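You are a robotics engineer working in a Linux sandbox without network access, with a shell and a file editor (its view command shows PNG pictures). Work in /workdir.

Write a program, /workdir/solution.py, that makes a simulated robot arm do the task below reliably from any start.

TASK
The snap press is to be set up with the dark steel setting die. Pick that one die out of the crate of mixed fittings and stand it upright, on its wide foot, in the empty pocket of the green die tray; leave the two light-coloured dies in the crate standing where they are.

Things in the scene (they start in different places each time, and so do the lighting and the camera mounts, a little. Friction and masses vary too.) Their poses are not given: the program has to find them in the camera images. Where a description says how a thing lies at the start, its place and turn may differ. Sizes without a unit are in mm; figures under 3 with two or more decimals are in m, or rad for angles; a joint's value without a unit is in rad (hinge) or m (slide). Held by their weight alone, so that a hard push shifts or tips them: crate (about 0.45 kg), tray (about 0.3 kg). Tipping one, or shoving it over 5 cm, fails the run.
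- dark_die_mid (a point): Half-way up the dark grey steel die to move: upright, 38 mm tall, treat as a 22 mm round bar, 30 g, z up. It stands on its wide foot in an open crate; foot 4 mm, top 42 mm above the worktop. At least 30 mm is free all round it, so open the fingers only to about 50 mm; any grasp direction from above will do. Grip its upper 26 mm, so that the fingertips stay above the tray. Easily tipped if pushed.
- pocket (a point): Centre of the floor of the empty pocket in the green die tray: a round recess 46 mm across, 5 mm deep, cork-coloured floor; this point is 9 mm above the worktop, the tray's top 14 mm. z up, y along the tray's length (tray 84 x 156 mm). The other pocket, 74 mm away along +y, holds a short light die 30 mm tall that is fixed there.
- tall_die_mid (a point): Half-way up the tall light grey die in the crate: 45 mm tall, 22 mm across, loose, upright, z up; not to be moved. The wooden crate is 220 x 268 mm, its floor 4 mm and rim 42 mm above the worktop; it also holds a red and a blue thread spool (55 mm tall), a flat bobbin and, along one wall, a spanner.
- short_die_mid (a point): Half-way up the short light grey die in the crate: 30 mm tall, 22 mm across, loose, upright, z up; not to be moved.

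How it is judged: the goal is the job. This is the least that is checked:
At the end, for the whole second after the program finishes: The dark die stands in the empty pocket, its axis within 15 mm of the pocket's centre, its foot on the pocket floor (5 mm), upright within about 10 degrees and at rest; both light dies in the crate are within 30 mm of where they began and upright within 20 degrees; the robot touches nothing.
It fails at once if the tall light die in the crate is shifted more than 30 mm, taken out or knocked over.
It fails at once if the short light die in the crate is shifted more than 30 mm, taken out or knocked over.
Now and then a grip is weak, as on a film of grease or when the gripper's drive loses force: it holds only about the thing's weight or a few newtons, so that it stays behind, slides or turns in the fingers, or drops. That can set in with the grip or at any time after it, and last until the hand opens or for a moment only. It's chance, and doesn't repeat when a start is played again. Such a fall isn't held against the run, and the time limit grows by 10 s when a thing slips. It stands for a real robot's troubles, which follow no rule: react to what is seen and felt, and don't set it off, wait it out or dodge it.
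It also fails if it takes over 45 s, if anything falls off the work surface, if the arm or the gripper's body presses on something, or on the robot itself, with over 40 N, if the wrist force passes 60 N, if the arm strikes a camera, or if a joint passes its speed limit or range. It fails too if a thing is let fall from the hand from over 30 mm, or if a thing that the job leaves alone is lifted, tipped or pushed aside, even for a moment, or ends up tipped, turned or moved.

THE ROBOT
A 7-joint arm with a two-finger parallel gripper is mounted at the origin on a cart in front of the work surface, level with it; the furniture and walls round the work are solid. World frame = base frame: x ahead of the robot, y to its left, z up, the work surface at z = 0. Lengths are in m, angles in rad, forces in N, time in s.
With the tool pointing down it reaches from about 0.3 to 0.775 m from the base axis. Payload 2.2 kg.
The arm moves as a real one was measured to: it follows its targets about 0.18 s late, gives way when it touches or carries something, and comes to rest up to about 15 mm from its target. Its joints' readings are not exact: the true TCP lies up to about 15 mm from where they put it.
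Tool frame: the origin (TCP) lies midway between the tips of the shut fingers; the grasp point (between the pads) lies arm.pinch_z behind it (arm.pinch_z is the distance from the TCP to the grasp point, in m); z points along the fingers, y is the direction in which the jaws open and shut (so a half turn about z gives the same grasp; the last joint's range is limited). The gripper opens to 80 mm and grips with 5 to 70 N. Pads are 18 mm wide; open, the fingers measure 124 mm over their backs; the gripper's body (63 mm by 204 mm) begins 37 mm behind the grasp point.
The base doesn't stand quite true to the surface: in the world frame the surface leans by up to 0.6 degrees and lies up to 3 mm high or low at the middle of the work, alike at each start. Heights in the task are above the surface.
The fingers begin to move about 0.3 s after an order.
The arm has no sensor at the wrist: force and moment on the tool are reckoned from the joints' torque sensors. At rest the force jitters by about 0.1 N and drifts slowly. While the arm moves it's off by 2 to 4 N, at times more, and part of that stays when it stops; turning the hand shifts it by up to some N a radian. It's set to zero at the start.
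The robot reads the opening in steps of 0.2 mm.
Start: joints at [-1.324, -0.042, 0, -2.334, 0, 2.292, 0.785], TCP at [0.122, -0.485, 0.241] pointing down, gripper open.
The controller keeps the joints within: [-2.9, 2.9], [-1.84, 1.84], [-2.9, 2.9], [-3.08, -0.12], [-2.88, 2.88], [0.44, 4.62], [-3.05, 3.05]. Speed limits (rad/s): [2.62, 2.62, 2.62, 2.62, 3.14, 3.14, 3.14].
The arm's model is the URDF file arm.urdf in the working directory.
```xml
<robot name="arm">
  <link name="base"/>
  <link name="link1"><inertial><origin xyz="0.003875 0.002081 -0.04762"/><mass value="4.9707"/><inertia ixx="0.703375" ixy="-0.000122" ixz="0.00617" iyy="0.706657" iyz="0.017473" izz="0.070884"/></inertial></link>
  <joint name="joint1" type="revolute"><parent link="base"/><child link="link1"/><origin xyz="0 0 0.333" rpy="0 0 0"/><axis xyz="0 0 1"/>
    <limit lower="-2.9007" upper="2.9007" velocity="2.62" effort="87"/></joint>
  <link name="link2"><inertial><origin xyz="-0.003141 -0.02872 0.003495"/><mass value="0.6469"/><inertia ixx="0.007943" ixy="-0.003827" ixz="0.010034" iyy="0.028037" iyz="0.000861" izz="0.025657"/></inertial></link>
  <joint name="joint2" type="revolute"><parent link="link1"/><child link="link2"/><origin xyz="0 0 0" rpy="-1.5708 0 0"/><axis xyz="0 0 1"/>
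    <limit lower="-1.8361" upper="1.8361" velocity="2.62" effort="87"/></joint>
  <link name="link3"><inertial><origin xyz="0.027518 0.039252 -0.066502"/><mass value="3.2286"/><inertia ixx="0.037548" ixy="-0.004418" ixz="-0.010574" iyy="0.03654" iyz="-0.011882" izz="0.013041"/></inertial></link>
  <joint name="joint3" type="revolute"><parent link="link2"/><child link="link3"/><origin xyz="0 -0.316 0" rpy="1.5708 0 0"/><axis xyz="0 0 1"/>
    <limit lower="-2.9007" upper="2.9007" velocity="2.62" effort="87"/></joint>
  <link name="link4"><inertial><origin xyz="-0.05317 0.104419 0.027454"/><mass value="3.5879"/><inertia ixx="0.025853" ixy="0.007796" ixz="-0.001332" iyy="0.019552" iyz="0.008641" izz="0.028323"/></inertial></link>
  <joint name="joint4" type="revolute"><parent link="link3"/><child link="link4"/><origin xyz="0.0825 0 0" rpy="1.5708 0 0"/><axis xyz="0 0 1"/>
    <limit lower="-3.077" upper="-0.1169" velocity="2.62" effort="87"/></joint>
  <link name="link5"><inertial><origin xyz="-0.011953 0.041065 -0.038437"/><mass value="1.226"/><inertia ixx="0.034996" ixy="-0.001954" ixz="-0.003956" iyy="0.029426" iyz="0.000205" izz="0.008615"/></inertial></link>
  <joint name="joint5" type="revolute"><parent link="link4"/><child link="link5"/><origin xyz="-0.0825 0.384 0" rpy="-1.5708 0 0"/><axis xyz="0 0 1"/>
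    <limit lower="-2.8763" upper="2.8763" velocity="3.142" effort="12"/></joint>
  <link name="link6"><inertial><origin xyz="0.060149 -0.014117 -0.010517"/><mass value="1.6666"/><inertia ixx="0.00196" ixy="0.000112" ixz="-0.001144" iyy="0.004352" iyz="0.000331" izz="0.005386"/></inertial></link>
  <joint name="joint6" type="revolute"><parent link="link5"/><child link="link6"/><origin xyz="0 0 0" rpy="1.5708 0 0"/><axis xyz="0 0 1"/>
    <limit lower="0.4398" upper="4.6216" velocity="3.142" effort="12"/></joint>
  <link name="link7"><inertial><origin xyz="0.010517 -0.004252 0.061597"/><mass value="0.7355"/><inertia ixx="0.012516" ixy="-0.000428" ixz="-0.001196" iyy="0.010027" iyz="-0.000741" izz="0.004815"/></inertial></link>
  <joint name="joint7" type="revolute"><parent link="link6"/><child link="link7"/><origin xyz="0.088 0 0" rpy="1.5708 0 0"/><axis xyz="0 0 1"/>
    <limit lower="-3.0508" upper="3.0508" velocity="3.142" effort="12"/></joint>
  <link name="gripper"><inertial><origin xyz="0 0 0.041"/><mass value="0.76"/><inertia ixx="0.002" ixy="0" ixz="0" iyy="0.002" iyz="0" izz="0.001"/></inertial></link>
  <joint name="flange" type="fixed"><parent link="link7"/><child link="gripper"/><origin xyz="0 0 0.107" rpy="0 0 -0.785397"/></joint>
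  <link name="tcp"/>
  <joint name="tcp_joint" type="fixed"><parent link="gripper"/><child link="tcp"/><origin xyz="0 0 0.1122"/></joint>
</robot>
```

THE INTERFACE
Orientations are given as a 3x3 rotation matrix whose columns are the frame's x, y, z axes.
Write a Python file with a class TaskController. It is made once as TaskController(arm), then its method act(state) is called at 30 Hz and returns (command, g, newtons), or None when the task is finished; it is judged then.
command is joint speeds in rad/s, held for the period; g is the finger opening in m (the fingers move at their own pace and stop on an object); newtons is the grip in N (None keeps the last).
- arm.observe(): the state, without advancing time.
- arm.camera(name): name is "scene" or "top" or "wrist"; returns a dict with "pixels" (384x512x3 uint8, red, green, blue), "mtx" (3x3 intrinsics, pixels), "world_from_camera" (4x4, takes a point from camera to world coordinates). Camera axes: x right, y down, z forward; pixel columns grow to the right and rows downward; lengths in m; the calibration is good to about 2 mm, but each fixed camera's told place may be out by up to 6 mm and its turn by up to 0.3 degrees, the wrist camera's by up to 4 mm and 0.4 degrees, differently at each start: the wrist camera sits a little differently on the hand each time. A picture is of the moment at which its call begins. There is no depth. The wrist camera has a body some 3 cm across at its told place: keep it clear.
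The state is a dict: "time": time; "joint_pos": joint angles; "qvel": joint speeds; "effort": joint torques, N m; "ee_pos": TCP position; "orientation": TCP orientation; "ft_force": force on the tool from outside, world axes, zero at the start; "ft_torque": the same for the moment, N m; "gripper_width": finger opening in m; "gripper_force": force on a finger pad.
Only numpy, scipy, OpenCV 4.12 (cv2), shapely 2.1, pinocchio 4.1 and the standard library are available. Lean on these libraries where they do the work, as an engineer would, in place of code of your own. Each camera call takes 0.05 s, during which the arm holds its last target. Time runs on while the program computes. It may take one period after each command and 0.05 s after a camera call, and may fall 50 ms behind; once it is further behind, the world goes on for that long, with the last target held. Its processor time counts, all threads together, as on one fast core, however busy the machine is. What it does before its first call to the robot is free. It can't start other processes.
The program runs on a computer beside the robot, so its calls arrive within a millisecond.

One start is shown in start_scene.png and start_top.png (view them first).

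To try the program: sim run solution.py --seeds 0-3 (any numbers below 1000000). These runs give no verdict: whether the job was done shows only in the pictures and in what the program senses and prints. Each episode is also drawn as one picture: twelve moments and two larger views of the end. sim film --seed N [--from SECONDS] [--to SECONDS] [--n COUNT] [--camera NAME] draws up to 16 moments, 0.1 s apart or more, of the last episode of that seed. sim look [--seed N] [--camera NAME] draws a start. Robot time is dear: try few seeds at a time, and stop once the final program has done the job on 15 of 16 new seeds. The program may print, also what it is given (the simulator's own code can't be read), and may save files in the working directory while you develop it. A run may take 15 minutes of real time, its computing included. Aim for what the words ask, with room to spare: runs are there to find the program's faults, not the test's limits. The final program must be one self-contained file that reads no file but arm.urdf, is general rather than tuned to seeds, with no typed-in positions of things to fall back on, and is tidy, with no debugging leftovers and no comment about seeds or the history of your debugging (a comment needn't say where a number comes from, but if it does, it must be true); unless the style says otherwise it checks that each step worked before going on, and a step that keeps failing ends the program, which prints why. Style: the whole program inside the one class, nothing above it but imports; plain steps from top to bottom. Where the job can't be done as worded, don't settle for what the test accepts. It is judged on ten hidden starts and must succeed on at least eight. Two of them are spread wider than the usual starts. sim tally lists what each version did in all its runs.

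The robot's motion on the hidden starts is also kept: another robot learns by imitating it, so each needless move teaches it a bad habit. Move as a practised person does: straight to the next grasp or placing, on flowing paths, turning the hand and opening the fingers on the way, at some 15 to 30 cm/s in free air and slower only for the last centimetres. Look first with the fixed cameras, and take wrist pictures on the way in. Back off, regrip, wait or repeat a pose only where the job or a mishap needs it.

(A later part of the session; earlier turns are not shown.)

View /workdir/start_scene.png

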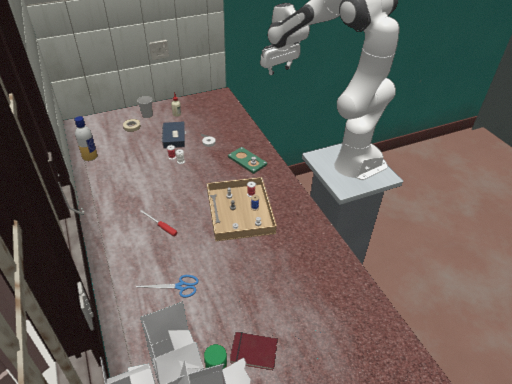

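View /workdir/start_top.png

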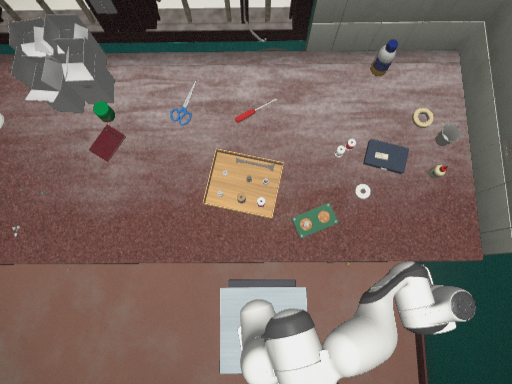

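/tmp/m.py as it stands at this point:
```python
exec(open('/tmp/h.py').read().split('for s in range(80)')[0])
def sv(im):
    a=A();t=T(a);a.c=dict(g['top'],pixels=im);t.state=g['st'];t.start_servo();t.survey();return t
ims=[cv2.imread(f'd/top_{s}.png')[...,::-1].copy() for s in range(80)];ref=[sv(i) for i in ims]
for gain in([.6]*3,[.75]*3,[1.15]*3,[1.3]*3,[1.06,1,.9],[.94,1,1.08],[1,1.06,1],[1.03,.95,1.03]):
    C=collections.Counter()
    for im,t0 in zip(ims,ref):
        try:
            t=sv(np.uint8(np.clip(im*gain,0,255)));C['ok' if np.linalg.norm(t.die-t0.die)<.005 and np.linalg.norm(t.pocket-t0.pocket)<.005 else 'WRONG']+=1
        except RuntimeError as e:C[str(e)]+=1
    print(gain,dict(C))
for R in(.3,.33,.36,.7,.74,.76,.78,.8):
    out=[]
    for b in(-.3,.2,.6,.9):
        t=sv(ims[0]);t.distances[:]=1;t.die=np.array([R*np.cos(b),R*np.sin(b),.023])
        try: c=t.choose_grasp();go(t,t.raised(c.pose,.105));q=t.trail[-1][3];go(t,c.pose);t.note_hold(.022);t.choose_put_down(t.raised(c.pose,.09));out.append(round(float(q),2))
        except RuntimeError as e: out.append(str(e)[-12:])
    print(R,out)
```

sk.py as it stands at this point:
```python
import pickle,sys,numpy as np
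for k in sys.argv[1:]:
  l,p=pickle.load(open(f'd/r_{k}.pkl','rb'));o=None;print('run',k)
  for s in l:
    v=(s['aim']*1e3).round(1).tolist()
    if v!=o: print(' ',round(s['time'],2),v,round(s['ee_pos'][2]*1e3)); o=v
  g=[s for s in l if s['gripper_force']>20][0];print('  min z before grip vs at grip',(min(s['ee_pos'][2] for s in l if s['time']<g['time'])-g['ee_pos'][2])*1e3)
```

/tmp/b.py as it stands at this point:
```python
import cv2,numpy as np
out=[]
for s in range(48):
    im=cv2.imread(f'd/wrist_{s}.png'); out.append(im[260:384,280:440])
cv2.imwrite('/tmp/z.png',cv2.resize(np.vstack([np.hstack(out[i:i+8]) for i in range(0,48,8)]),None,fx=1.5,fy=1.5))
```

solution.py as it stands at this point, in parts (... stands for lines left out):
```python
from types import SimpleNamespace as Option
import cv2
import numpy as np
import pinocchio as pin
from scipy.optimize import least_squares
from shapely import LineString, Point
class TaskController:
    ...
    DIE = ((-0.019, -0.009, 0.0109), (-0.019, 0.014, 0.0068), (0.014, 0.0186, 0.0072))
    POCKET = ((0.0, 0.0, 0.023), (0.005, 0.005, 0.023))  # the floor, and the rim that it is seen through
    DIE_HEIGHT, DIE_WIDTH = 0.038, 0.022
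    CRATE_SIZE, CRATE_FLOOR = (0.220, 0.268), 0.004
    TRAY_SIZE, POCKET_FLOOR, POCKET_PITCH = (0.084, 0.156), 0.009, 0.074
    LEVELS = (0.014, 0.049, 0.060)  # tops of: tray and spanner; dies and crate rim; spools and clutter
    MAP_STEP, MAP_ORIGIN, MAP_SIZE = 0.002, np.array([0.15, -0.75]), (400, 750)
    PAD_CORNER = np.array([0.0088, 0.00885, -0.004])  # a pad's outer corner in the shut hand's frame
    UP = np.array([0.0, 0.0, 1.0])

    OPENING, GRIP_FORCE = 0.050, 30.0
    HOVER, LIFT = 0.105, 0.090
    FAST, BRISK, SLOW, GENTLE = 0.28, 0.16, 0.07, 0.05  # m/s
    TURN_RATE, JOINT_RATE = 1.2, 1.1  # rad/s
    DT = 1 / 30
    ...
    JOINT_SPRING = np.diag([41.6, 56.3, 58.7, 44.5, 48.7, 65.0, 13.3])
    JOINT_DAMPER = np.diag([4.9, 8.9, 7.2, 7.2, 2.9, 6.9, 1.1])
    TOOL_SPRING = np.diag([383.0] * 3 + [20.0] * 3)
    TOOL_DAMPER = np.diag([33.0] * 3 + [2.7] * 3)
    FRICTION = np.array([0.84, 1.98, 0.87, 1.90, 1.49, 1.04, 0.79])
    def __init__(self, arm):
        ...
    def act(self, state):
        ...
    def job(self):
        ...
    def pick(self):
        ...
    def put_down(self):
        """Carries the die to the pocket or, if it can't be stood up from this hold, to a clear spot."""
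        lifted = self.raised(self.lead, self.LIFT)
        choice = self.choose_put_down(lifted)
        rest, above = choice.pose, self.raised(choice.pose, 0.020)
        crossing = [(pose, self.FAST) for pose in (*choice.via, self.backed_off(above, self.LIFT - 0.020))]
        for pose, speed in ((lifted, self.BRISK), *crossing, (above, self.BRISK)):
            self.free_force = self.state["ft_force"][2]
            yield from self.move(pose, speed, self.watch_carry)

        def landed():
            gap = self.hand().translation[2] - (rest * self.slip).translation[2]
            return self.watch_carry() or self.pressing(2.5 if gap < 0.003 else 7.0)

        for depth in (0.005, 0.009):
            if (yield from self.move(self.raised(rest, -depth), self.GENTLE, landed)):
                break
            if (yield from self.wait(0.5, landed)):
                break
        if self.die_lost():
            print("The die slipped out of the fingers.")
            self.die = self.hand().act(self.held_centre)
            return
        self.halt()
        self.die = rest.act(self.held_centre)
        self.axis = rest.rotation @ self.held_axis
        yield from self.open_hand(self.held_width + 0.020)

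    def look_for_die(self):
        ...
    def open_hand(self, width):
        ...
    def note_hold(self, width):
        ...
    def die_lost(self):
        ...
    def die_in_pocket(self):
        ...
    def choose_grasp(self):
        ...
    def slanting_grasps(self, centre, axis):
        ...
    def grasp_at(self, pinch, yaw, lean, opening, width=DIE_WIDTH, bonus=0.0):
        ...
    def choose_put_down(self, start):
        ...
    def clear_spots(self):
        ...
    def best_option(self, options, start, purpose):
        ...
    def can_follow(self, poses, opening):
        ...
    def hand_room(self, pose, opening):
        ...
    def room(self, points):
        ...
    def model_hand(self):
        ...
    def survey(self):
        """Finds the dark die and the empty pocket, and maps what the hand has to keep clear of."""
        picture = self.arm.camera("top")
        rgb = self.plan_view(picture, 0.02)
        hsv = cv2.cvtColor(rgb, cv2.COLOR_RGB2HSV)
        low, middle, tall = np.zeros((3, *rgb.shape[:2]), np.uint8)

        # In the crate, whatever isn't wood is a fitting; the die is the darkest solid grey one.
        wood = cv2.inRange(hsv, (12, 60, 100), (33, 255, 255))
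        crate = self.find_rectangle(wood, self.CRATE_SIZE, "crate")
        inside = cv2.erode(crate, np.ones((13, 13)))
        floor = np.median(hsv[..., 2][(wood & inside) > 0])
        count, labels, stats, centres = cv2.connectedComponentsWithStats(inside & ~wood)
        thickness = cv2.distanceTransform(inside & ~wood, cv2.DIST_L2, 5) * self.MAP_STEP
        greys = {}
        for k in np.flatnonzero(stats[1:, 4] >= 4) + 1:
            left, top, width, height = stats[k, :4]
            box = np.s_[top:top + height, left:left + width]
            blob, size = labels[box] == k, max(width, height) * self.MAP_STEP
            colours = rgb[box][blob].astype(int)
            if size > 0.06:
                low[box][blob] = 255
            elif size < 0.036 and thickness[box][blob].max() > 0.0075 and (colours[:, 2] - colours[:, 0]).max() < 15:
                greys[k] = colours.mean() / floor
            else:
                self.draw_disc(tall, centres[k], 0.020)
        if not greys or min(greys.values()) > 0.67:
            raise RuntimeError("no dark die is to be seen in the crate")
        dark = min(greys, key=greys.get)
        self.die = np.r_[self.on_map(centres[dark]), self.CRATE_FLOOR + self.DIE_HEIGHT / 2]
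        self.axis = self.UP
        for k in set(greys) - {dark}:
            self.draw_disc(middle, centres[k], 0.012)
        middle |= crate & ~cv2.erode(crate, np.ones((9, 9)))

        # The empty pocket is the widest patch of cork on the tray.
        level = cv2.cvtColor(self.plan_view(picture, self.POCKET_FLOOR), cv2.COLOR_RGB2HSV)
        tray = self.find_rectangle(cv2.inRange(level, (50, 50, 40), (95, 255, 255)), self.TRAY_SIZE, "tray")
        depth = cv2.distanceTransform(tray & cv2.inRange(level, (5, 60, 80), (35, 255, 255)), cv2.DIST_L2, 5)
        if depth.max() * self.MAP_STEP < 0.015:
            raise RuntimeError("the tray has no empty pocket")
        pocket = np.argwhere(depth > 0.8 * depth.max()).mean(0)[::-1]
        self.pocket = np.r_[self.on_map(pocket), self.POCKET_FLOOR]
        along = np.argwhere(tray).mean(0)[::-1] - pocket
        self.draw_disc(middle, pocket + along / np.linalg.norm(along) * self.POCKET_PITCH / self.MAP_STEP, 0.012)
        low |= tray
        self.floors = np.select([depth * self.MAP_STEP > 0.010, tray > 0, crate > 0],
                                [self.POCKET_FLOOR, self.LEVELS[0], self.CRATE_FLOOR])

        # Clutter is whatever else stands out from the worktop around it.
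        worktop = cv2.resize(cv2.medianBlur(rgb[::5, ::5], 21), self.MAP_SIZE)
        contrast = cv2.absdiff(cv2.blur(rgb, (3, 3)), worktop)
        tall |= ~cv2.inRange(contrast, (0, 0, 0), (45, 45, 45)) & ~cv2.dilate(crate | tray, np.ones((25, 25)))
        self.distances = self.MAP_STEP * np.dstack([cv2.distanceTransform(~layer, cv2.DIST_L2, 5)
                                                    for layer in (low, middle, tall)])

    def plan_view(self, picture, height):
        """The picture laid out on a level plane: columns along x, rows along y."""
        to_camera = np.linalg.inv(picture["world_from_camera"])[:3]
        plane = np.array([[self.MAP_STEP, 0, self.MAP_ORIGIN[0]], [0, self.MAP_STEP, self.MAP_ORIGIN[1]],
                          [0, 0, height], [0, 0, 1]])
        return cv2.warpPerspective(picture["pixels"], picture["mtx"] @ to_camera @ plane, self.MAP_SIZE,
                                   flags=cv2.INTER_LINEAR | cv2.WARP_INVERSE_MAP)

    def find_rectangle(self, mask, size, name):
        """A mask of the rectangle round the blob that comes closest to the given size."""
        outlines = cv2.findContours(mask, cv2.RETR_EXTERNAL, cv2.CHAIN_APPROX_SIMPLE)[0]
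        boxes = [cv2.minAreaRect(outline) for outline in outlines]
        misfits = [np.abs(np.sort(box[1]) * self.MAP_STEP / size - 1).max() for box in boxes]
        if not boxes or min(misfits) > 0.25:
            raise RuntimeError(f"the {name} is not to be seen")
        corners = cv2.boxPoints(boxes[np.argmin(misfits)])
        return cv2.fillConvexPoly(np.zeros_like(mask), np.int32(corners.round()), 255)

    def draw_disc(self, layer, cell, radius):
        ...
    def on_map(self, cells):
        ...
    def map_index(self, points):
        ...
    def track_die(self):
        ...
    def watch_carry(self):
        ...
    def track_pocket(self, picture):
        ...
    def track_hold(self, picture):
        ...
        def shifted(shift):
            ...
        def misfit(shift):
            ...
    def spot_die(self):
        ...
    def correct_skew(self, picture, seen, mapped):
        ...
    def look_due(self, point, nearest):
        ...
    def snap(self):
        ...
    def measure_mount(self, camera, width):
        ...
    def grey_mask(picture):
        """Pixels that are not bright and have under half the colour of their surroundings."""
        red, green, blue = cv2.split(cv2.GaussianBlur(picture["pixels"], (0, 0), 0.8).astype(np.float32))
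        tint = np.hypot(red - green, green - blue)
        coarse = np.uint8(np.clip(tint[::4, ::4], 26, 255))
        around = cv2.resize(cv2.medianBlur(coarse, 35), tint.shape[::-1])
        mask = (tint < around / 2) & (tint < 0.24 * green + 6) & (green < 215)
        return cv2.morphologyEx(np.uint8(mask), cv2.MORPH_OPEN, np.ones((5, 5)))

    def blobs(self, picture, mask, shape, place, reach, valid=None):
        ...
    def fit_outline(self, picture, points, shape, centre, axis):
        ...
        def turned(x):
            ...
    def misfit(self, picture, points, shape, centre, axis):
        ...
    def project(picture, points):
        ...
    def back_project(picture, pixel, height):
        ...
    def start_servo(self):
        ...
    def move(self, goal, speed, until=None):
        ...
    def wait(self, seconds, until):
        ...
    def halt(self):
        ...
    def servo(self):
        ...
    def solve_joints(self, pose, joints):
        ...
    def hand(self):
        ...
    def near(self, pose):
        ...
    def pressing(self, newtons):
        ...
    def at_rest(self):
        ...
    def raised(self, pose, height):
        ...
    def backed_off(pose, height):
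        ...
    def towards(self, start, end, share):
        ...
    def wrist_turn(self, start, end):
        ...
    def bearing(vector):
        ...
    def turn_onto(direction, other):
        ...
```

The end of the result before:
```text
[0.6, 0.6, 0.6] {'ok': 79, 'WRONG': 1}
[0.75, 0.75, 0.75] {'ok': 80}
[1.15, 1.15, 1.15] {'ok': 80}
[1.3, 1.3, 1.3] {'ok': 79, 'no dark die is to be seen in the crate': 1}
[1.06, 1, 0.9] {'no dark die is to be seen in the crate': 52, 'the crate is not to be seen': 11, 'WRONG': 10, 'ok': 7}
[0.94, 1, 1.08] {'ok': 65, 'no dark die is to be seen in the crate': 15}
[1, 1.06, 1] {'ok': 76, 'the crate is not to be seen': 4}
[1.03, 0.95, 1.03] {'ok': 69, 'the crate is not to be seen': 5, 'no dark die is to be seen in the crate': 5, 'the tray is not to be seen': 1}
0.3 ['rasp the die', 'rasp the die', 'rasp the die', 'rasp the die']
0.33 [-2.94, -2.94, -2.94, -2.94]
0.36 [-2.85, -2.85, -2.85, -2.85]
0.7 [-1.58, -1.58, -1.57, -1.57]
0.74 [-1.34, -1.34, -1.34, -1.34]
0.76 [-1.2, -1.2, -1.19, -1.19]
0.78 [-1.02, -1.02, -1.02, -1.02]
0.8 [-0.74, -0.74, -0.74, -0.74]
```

```bash
cd /workdir; cat > /tmp/n.py <<'E'
exec(open('/tmp/h.py').read().split('for s in range(80)')[0])
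t=T(None);M=np.array([np.median(t.plan_view(dict(g['top'],pixels=cv2.imread(f'd/top_{s}.png')[...,::-1].copy()),.02)[::8,::8],axis=(0,1)) for s in range(80)])
print(M.mean(0),M.min(0),M.max(0));r=M/M[:,1:2];print(r.min(0),r.mean(0),r.max(0))
E
python /tmp/n.py; python - <<'E'
s=open('/workdir/solution.py').read()
def R(a,b):
    global s
    assert s.count(a)==1,a
    s=s.replace(a,b)
R('''        return cv2.warpPerspective(picture["pixels"], picture["mtx"] @ to_camera @ plane, self.MAP_SIZE,
                                   flags=cv2.INTER_LINEAR | cv2.WARP_INVERSE_MAP)
''','''        view = cv2.warpPerspective(picture["pixels"], picture["mtx"] @ to_camera @ plane, self.MAP_SIZE,
                                   flags=cv2.INTER_LINEAR | cv2.WARP_INVERSE_MAP)
        return cv2.transform(view, np.diag(self.WORKTOP_COLOUR / np.median(view[::8, ::8], axis=(0, 1))))
''')
R('"""The picture laid out on a level plane: columns along x, rows along y."""','"""The picture laid out on a level plane, columns along x, its colours balanced on the worktop."""')
R('''    PAD_CORNER =''','''    WORKTOP_COLOUR = np.array([125, 94, 92])
    PAD_CORNER =''')
open('/workdir/solution.py','w').write(s)
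E
python /tmp/m.py | head -8
cat > /tmp/o.py <<'E'
import sys;sys.path[:0]=['.']
import pickle,numpy as np,io,contextlib
from solution import TaskController as T
np.set_printoptions(precision=1,suppress=True,linewidth=170)
class A:
    pinch_z=.0088
    def camera(s,n): return dict(s.c,pixels=np.uint8(np.clip(s.c['pixels']*(s.g if n=='wrist' else np.ones(3)),0,255)))
    def observe(s): return s.st
for k in (1,3,4,5,6,13,14,15,16):
  L,P=pickle.load(open(f'd/r_{k}.pkl','rb'));ref=None;row=''
  for gain in([1]*3,[.65]*3,[1.25]*3,[1.06,1,.9],[.94,1,1.08],[1,1.06,1],[1.03,.95,1.03]):
    a=A();a.g=np.array(gain);t=T(a);_,a.st,a.c=P[0];t.state=a.st;t.start_servo();t.survey();t.look_due=lambda *p:True;t.sightings=0;ok=0
    for n,st,c in P[1:14]:
        a.st,a.c,t.state=st,c,st
        if st['gripper_width']<0.025:
            if not hasattr(t,'held_centre'): s1=t.skew.copy();n1=t.sightings;t.state=[l for l in L if l['gripper_force']>18][0];t.note_hold(.022);t.to_pocket=True;t.state=st
            with contextlib.redirect_stdout(io.StringIO()): t.watch_carry()
            s2=t.skew.copy()
        elif not hasattr(t,'held_centre'): t.track_die()
        else: t.die=t.pocket+[0,0,.019];t.last_look=0;t.sightings=0;t.spot_die();ok+=t.sightings and t.die_in_pocket()
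    if ref is None: ref=s1,s2
    row+=' | n%d d%.1f p%.1f s%.0f ok%d'%(n1,np.linalg.norm(s1-ref[0])*1e3,np.linalg.norm(s2-ref[1])*1e3,t.shift_in_hand[0]*1e3,ok)
  print(k,row)
E
python /tmp/o.py
```

```text
[132.85    103.06875  96.3875 ] [121.  95.  88.] [146. 113. 106.]
[1.25490196 1.         0.9047619 ] [1.28898033 1.         0.93515925] [1.33014354 1.         0.97142857]
1  | n2 d0.0 p0.0 s0 ok1 | n2 d0.6 p0.0 s0 ok1 | n2 d0.3 p0.1 s0 ok1 | n2 d2.4 p3.5 s0 ok1 | n2 d1.0 p0.6 s0 ok1 | n2 d0.7 p0.9 s0 ok1 | n2 d0.7 p0.5 s0 ok1
3  | n2 d0.0 p0.0 s0 ok1 | n2 d0.0 p0.0 s0 ok1 | n2 d0.0 p1.4 s0 ok1 | n2 d1.6 p0.8 s0 ok1 | n2 d0.9 p0.6 s0 ok2 | n2 d0.0 p0.8 s0 ok2 | n2 d0.2 p0.5 s0 ok1
4  | n3 d0.0 p0.0 s0 ok2 | n3 d0.1 p0.0 s0 ok2 | n3 d0.0 p0.1 s0 ok0 | n3 d1.3 p0.5 s0 ok2 | n3 d0.6 p0.6 s0 ok2 | n3 d0.0 p0.4 s0 ok2 | n3 d0.5 p0.2 s0 ok2
5  | n2 d0.0 p0.0 s4 ok2 | n2 d0.1 p0.1 s3 ok2 | n2 d0.1 p0.4 s3 ok0 | n2 d2.0 p0.6 s0 ok2 | n2 d0.8 p0.8 s4 ok2 | n2 d0.2 p0.4 s5 ok2 | n2 d0.8 p0.4 s0 ok2
6  | n2 d0.0 p0.0 s0 ok5 | n2 d0.0 p0.0 s0 ok5 | n2 d0.0 p0.1 s0 ok5 | n2 d1.3 p0.6 s0 ok5 | n2 d1.1 p0.8 s0 ok5 | n2 d0.0 p0.3 s0 ok5 | n2 d0.3 p0.2 s0 ok5
13  | n4 d0.0 p0.0 s0 ok2 | n4 d0.1 p0.2 s0 ok2 | n4 d0.3 p0.3 s0 ok2 | n4 d1.5 p0.9 s0 ok1 | n4 d0.8 p1.2 s0 ok2 | n4 d0.2 p1.0 s0 ok2 | n4 d0.3 p0.1 s0 ok0
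14  | n4 d0.0 p0.0 s0 ok2 | n4 d0.1 p0.3 s0 ok2 | n4 d0.2 p0.2 s0 ok2 | n4 d1.7 p0.4 s0 ok1 | n4 d0.8 p1.1 s0 ok2 | n4 d0.0 p0.4 s0 ok2 | n4 d0.6 p0.0 s0 ok2
15  | n4 d0.0 p0.0 s0 ok2 | n4 d0.4 p0.0 s0 ok2 | n4 d0.2 p0.0 s0 ok2 | n4 d1.6 p0.4 s0 ok2 | n4 d0.8 p1.0 s0 ok2 | n4 d0.4 p0.6 s0 ok2 | n4 d0.5 p0.1 s0 ok2
16  | n4 d0.0 p0.0 s0 ok2 | n4 d0.0 p0.0 s0 ok2 | n4 d0.2 p0.2 s0 ok2 | n4 d1.8 p0.7 s0 ok1 | n4 d0.9 p0.6 s0 ok2 | n4 d0.1 p0.4 s0 ok2 | n4 d0.6 p0.7 s0 ok1
Traceback (most recent call last):
  File "/tmp/m.py", line 4, in <module>
    ims=[cv2.imread(f'd/top_{s}.png')[...,::-1].copy() for s in range(80)];ref=[sv(i) for i in ims]
                                                                                ~~^^^
  File "/tmp/m.py", line 3, in sv
    a=A();t=T(a);a.c=dict(g['top'],pixels=im);t.state=g['st'];t.start_servo();t.survey();return t
                                                                              ~~~~~~~~^^
  File "/workdir/solution.py", line 333, in survey
    tray = self.find_rectangle(cv2.inRange(level, (50, 50, 40), (95, 255, 255)), self.TRAY_SIZE, "tray")
  File "/workdir/solution.py", line 367, in find_rectangle
    raise RuntimeError(f"the {name} is not to be seen")
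RuntimeError: the tray is not to be seen
```

```bash
cd /workdir; cat > /tmp/p.py <<'E'
exec(open('/tmp/h.py').read().split('for s in range(80)')[0])
t=T(None);W=[]
for s in range(80):
    c=dict(g['top'],pixels=cv2.imread(f'd/top_{s}.png')[...,::-1].copy());v=t.plan_view(c,.009);h=cv2.cvtColor(v,cv2.COLOR_RGB2HSV);m=cv2.inRange(h,(50,50,40),(95,255,255))
    try: r=t.find_rectangle(m,t.TRAY_SIZE,'t');W.append([*np.sort(cv2.minAreaRect(cv2.findNonZero(r))[1])*2,*np.median(h[(r&m)>0],0)])
    except RuntimeError: print('fail',s);cv2.imwrite('/tmp/z.png',cv2.resize(np.hstack([v[150:450,:,::-1],cv2.cvtColor(m[150:450],8)]),None,fx=2,fy=2))
print(np.min(W,0),np.max(W,0))
E
python /tmp/p.py
```

View /tmp/z.png

```text
fail 71
[ 80. 150.  73.  78. 108.] [ 88.80139923 160.64370728  81.         115.         136.        ]
```

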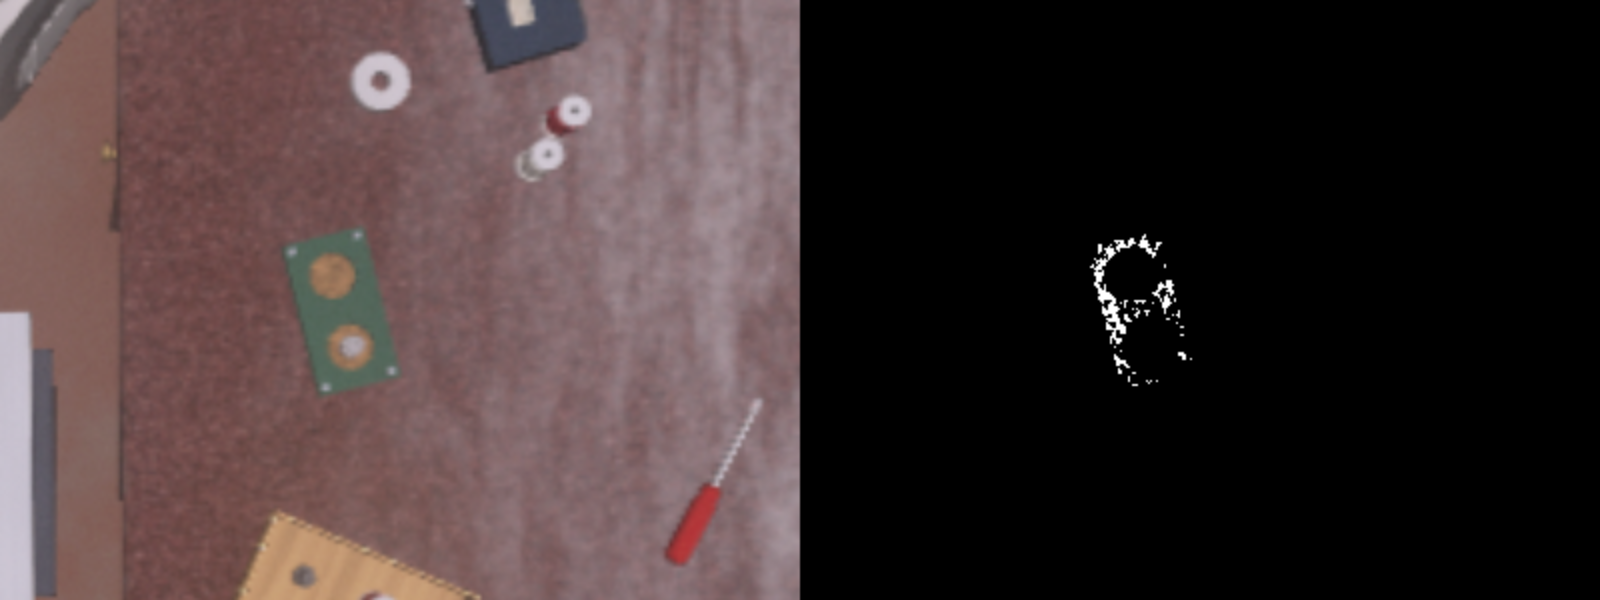

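```bash
cd /workdir; python - <<'E'
s=open('/workdir/solution.py').read()
def R(a,b):
    global s
    assert s.count(a)==1,a
    s=s.replace(a,b)
R("[125, 94, 92]","[133, 103, 96]")
R("(green < 215)","(green < 235)")
R('''        level = cv2.cvtColor(self.plan_view(picture, self.POCKET_FLOOR), cv2.COLOR_RGB2HSV)
        tray = self.find_rectangle(cv2.inRange(level, (50, 50, 40), (95, 255, 255)), self.TRAY_SIZE, "tray")
        depth = cv2.distanceTransform(tray & cv2.inRange(level, (5, 60, 80), (35, 255, 255)), cv2.DIST_L2, 5)
''','''        red, green, blue = cv2.split(self.plan_view(picture, self.POCKET_FLOOR))
        tray = self.find_rectangle(np.uint8((green > red) & (green > blue)), self.TRAY_SIZE, "tray")
        depth = cv2.distanceTransform(tray & np.uint8((red > green) & (red > 1.3 * blue)), cv2.DIST_L2, 5)
''')
open('/workdir/solution.py','w').write(s)
E
python /tmp/m.py | head -8
cat > /tmp/p.py <<'E'
exec(open('/tmp/h.py').read().split('for s in range(80)')[0])
import subprocess,os
t=T(None);W=[];out=[]
for s in range(200):
    if not os.path.exists(f'd/top_{s}.png'): os.rename(subprocess.check_output(f'sim look --seed {s} --camera top',shell=True).split()[1].decode(),f'd/top_{s}.png')
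    a=A();t=T(a);a.c=c=dict(g['top'],pixels=cv2.imread(f'd/top_{s}.png')[...,::-1].copy());t.state=g['st'];t.start_servo()
    try:
        t.survey();o=t.choose_grasp();go(t,t.raised(o.pose,.1));go(t,o.pose);t.note_hold(.022);o2=t.choose_put_down(t.raised(o.pose,.09))
    except RuntimeError as e: print(s,e);continue
    v=t.plan_view(c,.02);h=cv2.cvtColor(v,cv2.COLOR_RGB2HSV);w=np.median(h[t.floors==.004],0);y,x=t.map_index(t.die);y2,x2=t.map_index(t.pocket)
    W.append([*w,v[y-3:y+4,x-3:x+4].mean()/w[2],*np.sort(cv2.minAreaRect(cv2.findNonZero(np.uint8(t.floors>.005)))[1])*2,o.room*1e3,o2.room*1e3,len(o.via)+len(o2.via),np.hypot(*t.die[:2]),np.hypot(*t.pocket[:2])])
    out.append(cv2.resize(np.hstack([v[y-14:y+14,x-14:x+14],v[y2-14:y2+14,x2-14:x2+14]])[...,::-1],None,fx=2.2,fy=2.2))
np.set_printoptions(precision=2,suppress=True,linewidth=150);print(np.min(W,0),np.max(W,0),sep='\n')
cv2.imwrite('/tmp/z.png',np.vstack([np.hstack(out[i:i+14]) for i in range(0,196,14)]))
E
python /tmp/p.py
```

View /tmp/z.png

```text
[0.6, 0.6, 0.6] {'ok': 80}
[0.75, 0.75, 0.75] {'ok': 80}
[1.15, 1.15, 1.15] {'ok': 79, 'the tray has no empty pocket': 1}
[1.3, 1.3, 1.3] {'ok': 77, 'no dark die is to be seen in the crate': 1, 'the tray has no empty pocket': 2}
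[1.06, 1, 0.9] {'ok': 80}
[0.94, 1, 1.08] {'ok': 80}
[1, 1.06, 1] {'ok': 80}
[1.03, 0.95, 1.03] {'ok': 79, 'the tray has no empty pocket': 1}
190 no dark die is to be seen in the crate
[ 15.    96.   190.     0.43  84.   154.     4.     5.2    0.     0.42   0.43]
[ 22.   119.   245.     0.6   93.16 164.32  21.2    5.2    0.     0.73   0.67]
```

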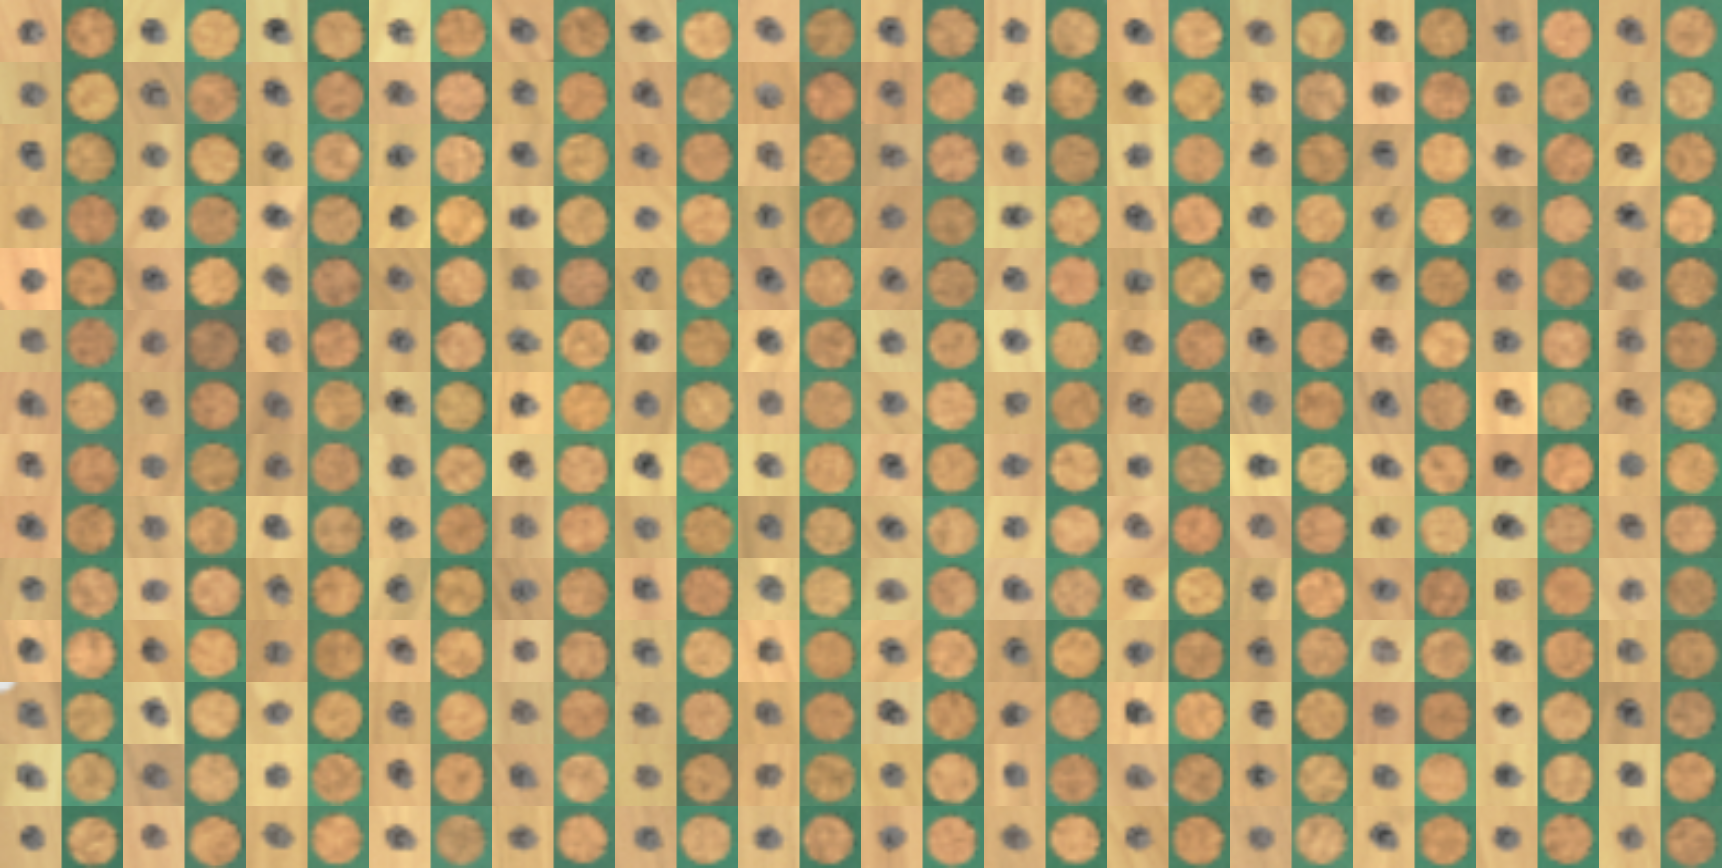

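```bash
cd /workdir; python - <<'E'
import cv2,numpy as np
cv2.imwrite('/tmp/z.png',np.hstack([cv2.resize(cv2.imread(f'd/top_{s}.png')[110:270,140:380],None,fx=4,fy=4,interpolation=2) for s in (190,71)]))
exec(open('/tmp/h.py').read().split('for s in range(80)')[0])
t=T(None)
for s in (190,71,0):
    c=dict(g['top'],pixels=cv2.imread(f'd/top_{s}.png')[...,::-1].copy())
    rgb=t.plan_view(c,0.02);hsv=cv2.cvtColor(rgb,cv2.COLOR_RGB2HSV);wood=cv2.inRange(hsv,(12,60,100),(33,255,255))
    inside=cv2.erode(t.find_rectangle(wood,t.CRATE_SIZE,'c'),np.ones((13,13)));fl=np.median(hsv[(wood&inside)>0],0);print(s,fl)
    n,lab,st,ce=cv2.connectedComponentsWithStats(inside&~wood);th=cv2.distanceTransform(inside&~wood,2,5)*2
    for k in range(1,n):
        px=rgb[lab==k].astype(float); print('  ',round(px.mean()/fl[2],2),int((px[:,2]-px[:,0]).max()),st[k,4],st[k,2:4].max()*2,th[lab==k].max().round(1))
E
```

View /tmp/z.png

```text
190 [ 17. 109. 220.]
   0.85 -12 80 20 6.0
   0.83 -9 98 26 10.0
   0.59 -8 339 148 8.0
   0.88 -8 257 40 15.6
   0.49 55 83 32 6.4
   0.75 -9 100 24 10.0
   0.54 -20 70 18 6.4
71 [ 16. 109. 212.]
   0.55 -15 67 18 8.4
   0.86 -5 273 42 16.0
   0.47 15 47 22 4.4
   0.61 -10 331 140 7.2
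   0.86 -8 103 24 10.4
   0.78 -9 93 22 10.0
   0.87 -6 85 22 5.6
0 [ 17. 107. 225.]
   0.52 -6 76 20 8.8
   0.63 -10 324 144 8.0
   0.93 -6 91 22 10.0
   0.75 -5 103 26 10.8
   0.87 -6 281 40 16.0
   0.4 56 89 30 6.4
   0.87 -5 107 24 10.8
```

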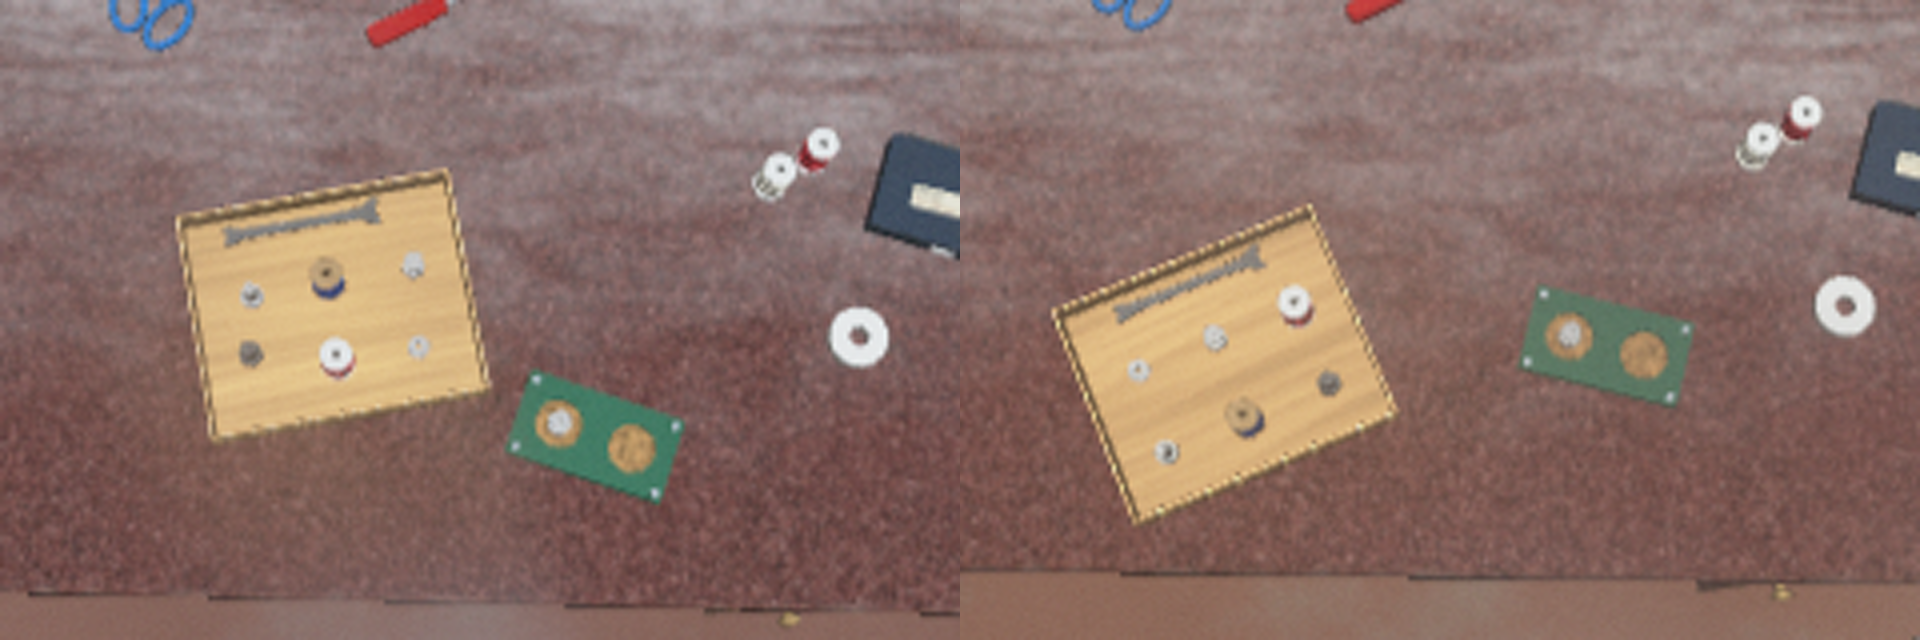

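```bash
cd /workdir; python - <<'E'
s=open('/workdir/solution.py').read()
def R(a,b):
    global s
    assert s.count(a)==1,a
    s=s.replace(a,b)
R('''        floor = np.median(hsv[..., 2][(wood & inside) > 0])
        count, labels, stats, centres = cv2.connectedComponentsWithStats(inside & ~wood)
        thickness = cv2.distanceTransform(inside & ~wood, cv2.DIST_L2, 5) * self.MAP_STEP
''','''        floor = np.median(rgb[inside > 0], axis=0)
        pale = cv2.subtract(rgb[..., 0], rgb[..., 2]) < 0.5 * (floor[0] - floor[2])
        fittings = inside & (~wood | pale)
        _, labels, stats, centres = cv2.connectedComponentsWithStats(fittings)
        thickness = cv2.distanceTransform(fittings, cv2.DIST_L2, 5) * self.MAP_STEP
''')
R("colours.mean() / floor\n","colours.mean() / floor[0]\n")
R("red > 1.3 * blue","red > 1.2 * blue")
open('/workdir/solution.py','w').write(s)
s=s.replace("            if size > 0.06:","            self.rec.append((colours.mean()/floor[0],(colours[:,2]-colours[:,0]).max(),thickness[box][blob].max()*1e3,size*1e3,stats[k,4]))\n            if size > 0.06:").replace("        pocket = np.argwhere","        self.dep=np.sort([depth.max()])*2\n        pocket = np.argwhere")
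open('/tmp/dbg.py','w').write(s)
E
cat > /tmp/q.py <<'E'
exec(open('/tmp/h.py').read().split('for s in range(80)')[0].replace('from solution','sys.path.append("/tmp");from dbg'))
np.set_printoptions(precision=2,suppress=True,linewidth=150);D=[];O=[];dep=[]
for s in range(200):
    a=A();t=T(a);t.rec=[];a.c=dict(g['top'],pixels=cv2.imread(f'd/top_{s}.png')[...,::-1].copy());t.state=g['st'];t.start_servo()
    try:t.survey();dep.append(t.dep)
    except RuntimeError as e: print(s,e,np.array(t.rec))
    r=[x for x in t.rec if x[0]<.67 and x[3]<60];d=[x for x in r if x[1]<15 and x[2]>7.5 and x[3]<36]
    if len(d)!=1: print(s,np.array(d))
    D+=d;O+=[x for x in r if x not in d and x[1]<25 and x[2]>5]
print(np.min(D,0),np.max(D,0),np.min(dep),np.max(dep));print(np.array(O))
E
python /tmp/q.py; python /tmp/m.py | head -8
```

```text
11 [[  0.67  -3.     9.99  26.   109.  ]
 [  0.48  -4.     9.99  22.    96.  ]]
96 [[  0.63  -7.    10.    26.   106.  ]
 [  0.46 -11.     9.99  24.   104.  ]]
110 [[  0.48  -4.    10.79  26.   111.  ]
 [  0.66  -4.    10.79  24.   115.  ]]
163 [[  0.47  -2.    10.    24.   101.  ]
 [  0.66  -2.    10.79  26.   115.  ]]
[  0.46 -20.     8.4   20.    78.  ] [  0.67   2.    11.2   28.   120.  ] 20.375198 22.787598
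[[  0.49  17.     6.    32.    71.  ]
 [  0.49  19.     5.6   30.    80.  ]
 [  0.46   9.     5.6   30.    67.  ]
 [  0.58  24.     6.    30.    69.  ]
 [  0.49  23.     7.19  30.    99.  ]
 [  0.5   18.     5.6   30.    69.  ]
 [  0.38  23.    11.2   32.   146.  ]
 [  0.46  21.     8.    32.   114.  ]
 [  0.47  18.     7.19  32.   107.  ]
 [  0.41  13.     7.19  30.    94.  ]
 [  0.54  22.     5.6   30.    71.  ]
 [  0.43  23.     7.19  30.   109.  ]
 [  0.51  23.     7.19  28.   100.  ]
 [  0.48  16.     7.19  30.    99.  ]]
[0.6, 0.6, 0.6] {'ok': 80}
[0.75, 0.75, 0.75] {'ok': 80}
[1.15, 1.15, 1.15] {'ok': 79, 'the tray has no empty pocket': 1}
[1.3, 1.3, 1.3] {'ok': 77, 'no dark die is to be seen in the crate': 1, 'the tray has no empty pocket': 2}
[1.06, 1, 0.9] {'ok': 80}
[0.94, 1, 1.08] {'ok': 80}
[1, 1.06, 1] {'ok': 80}
[1.03, 0.95, 1.03] {'ok': 79, 'the tray has no empty pocket': 1}
```

```bash
cd /workdir; python - <<'E'
s=open('/workdir/solution.py').read()
def R(a,b):
    global s
    assert s.count(a)==1,a
    s=s.replace(a,b)
R('''            colours = rgb[box][blob].astype(int)
''','''            colours = rgb[box][blob].astype(int)
            solid = thickness[box][blob].max() > max(0.007, 0.3 * size)
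''')
R("size < 0.036 and thickness[box][blob].max() > 0.0075 and (colours[:, 2] - colours[:, 0]).max() < 15","solid and size < 0.034 and (colours[:, 2] - colours[:, 0]).max() < 12")
R("min(greys.values()) > 0.67","min(greys.values()) > 0.66")
open('/workdir/solution.py','w').write(s)
exec(open('/tmp/h.py').read().split('for s in range(80)')[0])
for s in range(80):
    a=A();t=T(a);a.c=c=dict(g['top'],pixels=np.uint8(np.clip(cv2.imread(f'd/top_{s}.png')[...,::-1]*1.15,0,255)).copy());t.state=g['st'];t.start_servo()
    try:t.survey()
    except RuntimeError as e:
        print(s,e);v=t.plan_view(c,.009);m=np.uint8((v[...,1]>v[...,0])&(v[...,1]>v[...,2]))*255
        cv2.imwrite('/tmp/z.png',np.hstack([v[...,::-1],np.dstack([m,m,t.find_rectangle(m,t.TRAY_SIZE,'')])]))
E
```

View /tmp/z.png

```text
2 the tray has no empty pocket
```

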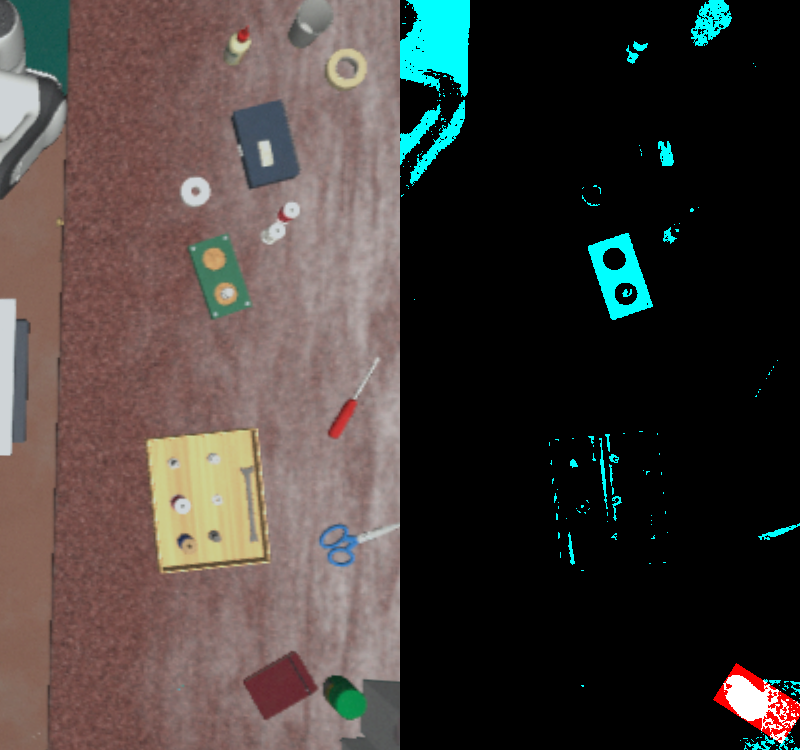

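```bash
cd /workdir; python - <<'E'
s=open('/workdir/solution.py').read()
def R(a,b):
    global s
    assert s.count(a)==1,a
    s=s.replace(a,b)
R("(green > red) & (green > blue)","(green > 1.06 * red) & (green > blue)")
a=s.index('        """A mask of the rectangle'); b=s.index("        return cv2.fillConvexPoly")
s=s[:a]+'''        """A mask of the rectangle round the blob that best matches one of the given size and fills it."""
        least, corners = 0.5, None
        for outline in cv2.findContours(mask, cv2.RETR_EXTERNAL, cv2.CHAIN_APPROX_SIMPLE)[0]:
            box = cv2.minAreaRect(outline)
            unfilled = 1 - cv2.contourArea(outline) / max(box[1][0] * box[1][1], 1)
            misfit = np.abs(np.sort(box[1]) * self.MAP_STEP / size - 1).max() + unfilled
            if misfit < least:
                least, corners = misfit, cv2.boxPoints(box)
        if corners is None:
            raise RuntimeError(f"the {name} is not to be seen")
'''+s[b:]
open('/workdir/solution.py','w').write(s)
E
python /tmp/m.py | head -8; python /tmp/p.py; awk 'length>120{print FILENAME": "FNR}' solution.py; sed -n 1,185p solution.py
```

```text
[0.6, 0.6, 0.6] {'ok': 80}
[0.75, 0.75, 0.75] {'ok': 80}
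[1.15, 1.15, 1.15] {'ok': 80}
[1.3, 1.3, 1.3] {'ok': 76, 'no dark die is to be seen in the crate': 3, 'the tray has no empty pocket': 1}
[1.06, 1, 0.9] {'ok': 80}
[0.94, 1, 1.08] {'ok': 80}
[1, 1.06, 1] {'ok': 80}
[1.03, 0.95, 1.03] {'ok': 80}
[ 15.    96.   190.     0.43  84.   154.     4.     5.2    0.     0.42   0.41]
[ 22.   119.   245.     0.6   92.13 164.12  21.2    5.2    0.     0.73   0.67]
solution.py: 635
from types import SimpleNamespace as Option

import cv2
import numpy as np
import pinocchio as pin
from scipy.optimize import least_squares
from shapely import LineString, Point


class TaskController:
    """Takes the dark die out of the crate and stands it in the tray's empty pocket.

    Places are kept as the top camera sees them. Wrist pictures taken on the way in measure
    `skew`, the offset from those places to where the joint readings put them.
    """

    # Lengths in m. A round thing's outline is a stack of cylinders: (from, to, radius) on its axis.
    DIE = ((-0.019, -0.009, 0.0109), (-0.019, 0.014, 0.0068), (0.014, 0.0186, 0.0072))
    POCKET = ((0.0, 0.0, 0.023), (0.005, 0.005, 0.023))  # the floor, and the rim that it is seen through
    DIE_HEIGHT, DIE_WIDTH = 0.038, 0.022
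    CRATE_SIZE, CRATE_FLOOR = (0.220, 0.268), 0.004
    TRAY_SIZE, POCKET_FLOOR, POCKET_PITCH = (0.084, 0.156), 0.009, 0.074
    LEVELS = (0.014, 0.049, 0.060)  # tops of: tray and spanner; dies and crate rim; spools and clutter
    MAP_STEP, MAP_ORIGIN, MAP_SIZE = 0.002, np.array([0.15, -0.75]), (400, 750)
    WORKTOP_COLOUR = np.array([133, 103, 96])
    PAD_CORNER = np.array([0.0088, 0.00885, -0.004])  # a pad's outer corner in the shut hand's frame
    UP = np.array([0.0, 0.0, 1.0])

    OPENING, GRIP_FORCE = 0.050, 30.0
    HOVER, LIFT = 0.105, 0.090
    FAST, BRISK, SLOW, GENTLE = 0.28, 0.16, 0.07, 0.05  # m/s
    TURN_RATE, JOINT_RATE = 1.2, 1.1  # rad/s
    DT = 1 / 30

    # The arm as springs and dampers at the joints and at the tool, fitted to recorded motions.
    JOINT_SPRING = np.diag([41.6, 56.3, 58.7, 44.5, 48.7, 65.0, 13.3])
    JOINT_DAMPER = np.diag([4.9, 8.9, 7.2, 7.2, 2.9, 6.9, 1.1])
    TOOL_SPRING = np.diag([383.0] * 3 + [20.0] * 3)
    TOOL_DAMPER = np.diag([33.0] * 3 + [2.7] * 3)
    FRICTION = np.array([0.84, 1.98, 0.87, 1.90, 1.49, 1.04, 0.79])

    def __init__(self, arm):
        cv2.setNumThreads(1)
        self.arm = arm
        self.model = pin.buildModelFromUrdf("arm.urdf")
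        self.data = self.model.createData()
        self.tcp = self.model.getFrameId("tcp")
        self.lowest = self.model.lowerPositionLimit + [0.1, 0.1, 0.1, 0.1, 0.9, 0.5, 0.1]
        self.highest = self.model.upperPositionLimit - [0.1, 0.1, 0.1, 0.4, 0.9, 0.5, 0.1]
        angles = np.linspace(0, 2 * np.pi, 120, endpoint=False)
        self.compass = np.c_[np.cos(angles), np.sin(angles)]
        self.window = np.hanning(32)[1:-1] / np.hanning(32).sum()
        self.opening = self.OPENING
        self.skew = 0.010 * self.UP  # errs on the high side until it has been measured
        self.slip = pin.SE3.Identity()  # hand motion that makes up for the die's shift in the fingers
        self.mount_errors = []
        self.last_look = 0.0
        self.steps = self.job()

    def act(self, state):
        self.state = state
        try:
            return next(self.steps, None)
        except RuntimeError as reason:
            print("Stopped:", reason)
            return None

    # ------------------------------------------------------------------ the job

    def job(self):
        self.start_servo()
        self.survey()
        for _ in range(5):
            if (yield from self.pick()):
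                yield from self.put_down()
            yield from self.look_for_die()
            if self.die_in_pocket():
                yield from self.wait(1.0, self.at_rest)
                print("The dark die stands in the pocket.")
                return
        raise RuntimeError("the die is still not standing in the pocket after five grasps")

    def pick(self):
        """Goes to the die, correcting by wrist pictures, and grips it. Tells whether it is held."""
        choice = self.choose_grasp()
        grasp, width, self.opening = choice.pose, choice.width, choice.opening
        self.sightings = 0
        for pose in (*choice.via, self.backed_off(grasp, self.HOVER)):
            yield from self.move(pose, self.FAST, self.track_die)
        self.free_force = self.state["ft_force"][2]
        yield from self.move(self.backed_off(grasp, 0.035), self.BRISK, self.track_die)
        if not (yield from self.wait(1.0, lambda: self.track_die() or self.sightings > 0)):
            print("The die is not where it was seen.")
            return False
        yield from self.move(grasp, self.SLOW, lambda: self.track_die() or self.pressing(10))
        yield from self.wait(1.0, lambda: self.track_die() or self.pressing(10) or self.near(grasp))
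        if self.pressing(10):
            print("The hand met something on its way to the die.")
            self.halt()
            return False

        for _ in range(3):
            self.opening = 0.0
            firm = yield from self.wait(1.1, lambda: self.state["gripper_force"] > 0.6 * self.GRIP_FORCE)
            if abs(self.state["gripper_width"] - width) > 0.005:
                print("The fingers missed the die.")
                return False
            if firm:
                self.note_hold(width)
                return True
            print("The grip is weak: gripping again.")
            yield from self.open_hand(width + 0.015)
        raise RuntimeError("the gripper does not reach its force")

    def put_down(self):
        """Carries the die to the pocket or, if it can't be stood up from this hold, to a clear spot."""
        lifted = self.raised(self.lead, self.LIFT)
        choice = self.choose_put_down(lifted)
        rest, above = choice.pose, self.raised(choice.pose, 0.020)
        crossing = [(pose, self.FAST) for pose in (*choice.via, self.backed_off(above, self.LIFT - 0.020))]
        for pose, speed in ((lifted, self.BRISK), *crossing, (above, self.BRISK)):
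            self.free_force = self.state["ft_force"][2]
            yield from self.move(pose, speed, self.watch_carry)

        def landed():
            gap = self.hand().translation[2] - (rest * self.slip).translation[2]
            return self.watch_carry() or self.pressing(2.5 if gap < 0.003 else 7.0)

        for depth in (0.005, 0.009):
            if (yield from self.move(self.raised(rest, -depth), self.GENTLE, landed)):
                break
            if (yield from self.wait(0.5, landed)):
                break
        if self.die_lost():
            print("The die slipped out of the fingers.")
            self.die = self.hand().act(self.held_centre)
            return
        self.halt()
        self.die = rest.act(self.held_centre)
        self.axis = rest.rotation @ self.held_axis
        yield from self.open_hand(self.held_width + 0.020)

    def look_for_die(self):
        """Draws the open hand back and finds the die, from higher up and around if need be."""
        self.opening = max(self.opening, self.held_width + 0.020)
        self.lead, self.slip = self.lead * self.slip, pin.SE3.Identity()
        self.sightings = 0
        last_known = self.die
        hand = self.lead.rotation
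        clear = self.backed_off(self.lead, max(self.HOVER - self.lead.translation[2], 0.0))
        yield from self.move(clear, self.BRISK)
        in_front = np.linalg.norm(clear.actInv(last_known)[:2]) < 0.05
        if in_front and (yield from self.wait(0.8, self.spot_die)):
            return
        level = self.turn_onto(hand[:, 2], -self.UP) @ hand
        for x, y, height in ((0, 0, 0.17), (0, 0, 0.27), (0, -0.15, 0.27), (-0.1, 0, 0.27), (0.1, 0.15, 0.27)):
            place = last_known[:2] + [x, y]
            place *= np.clip(np.linalg.norm(place), 0.36, 0.68) / np.linalg.norm(place)
            view = pin.SE3(level, np.r_[place, height])
            if (yield from self.move(view, self.FAST, self.spot_die)) or (yield from self.wait(0.8, self.spot_die)):
                return
        raise RuntimeError("the die is nowhere to be seen")

    def open_hand(self, width):
        self.opening = width
        yield from self.wait(1.0, lambda: self.state["gripper_width"] > min(width - 0.012, self.held_width + 0.004))

    def note_hold(self, width):
        """Where the die is in the hand, given that the pads centre it and square it up."""
        hand = self.hand()
        self.held_width = width
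        self.held_centre = hand.actInv(self.die) * [1, 0, 1]
        axis = hand.rotation.T @ self.axis * ([1, 0, 1] if width == self.DIE_WIDTH else [0, 1, 0])
        self.held_axis = axis / np.linalg.norm(axis)
        self.shift_in_hand = np.zeros(2)

    def die_lost(self):
        return self.state["gripper_width"] < self.held_width - 0.005

    def die_in_pocket(self):
        return self.axis[2] > 0.98 and np.linalg.norm((self.die - self.pocket)[:2]) < 0.011

    # ------------------------------------------------------------------ choosing hand poses

    def choose_grasp(self):
```

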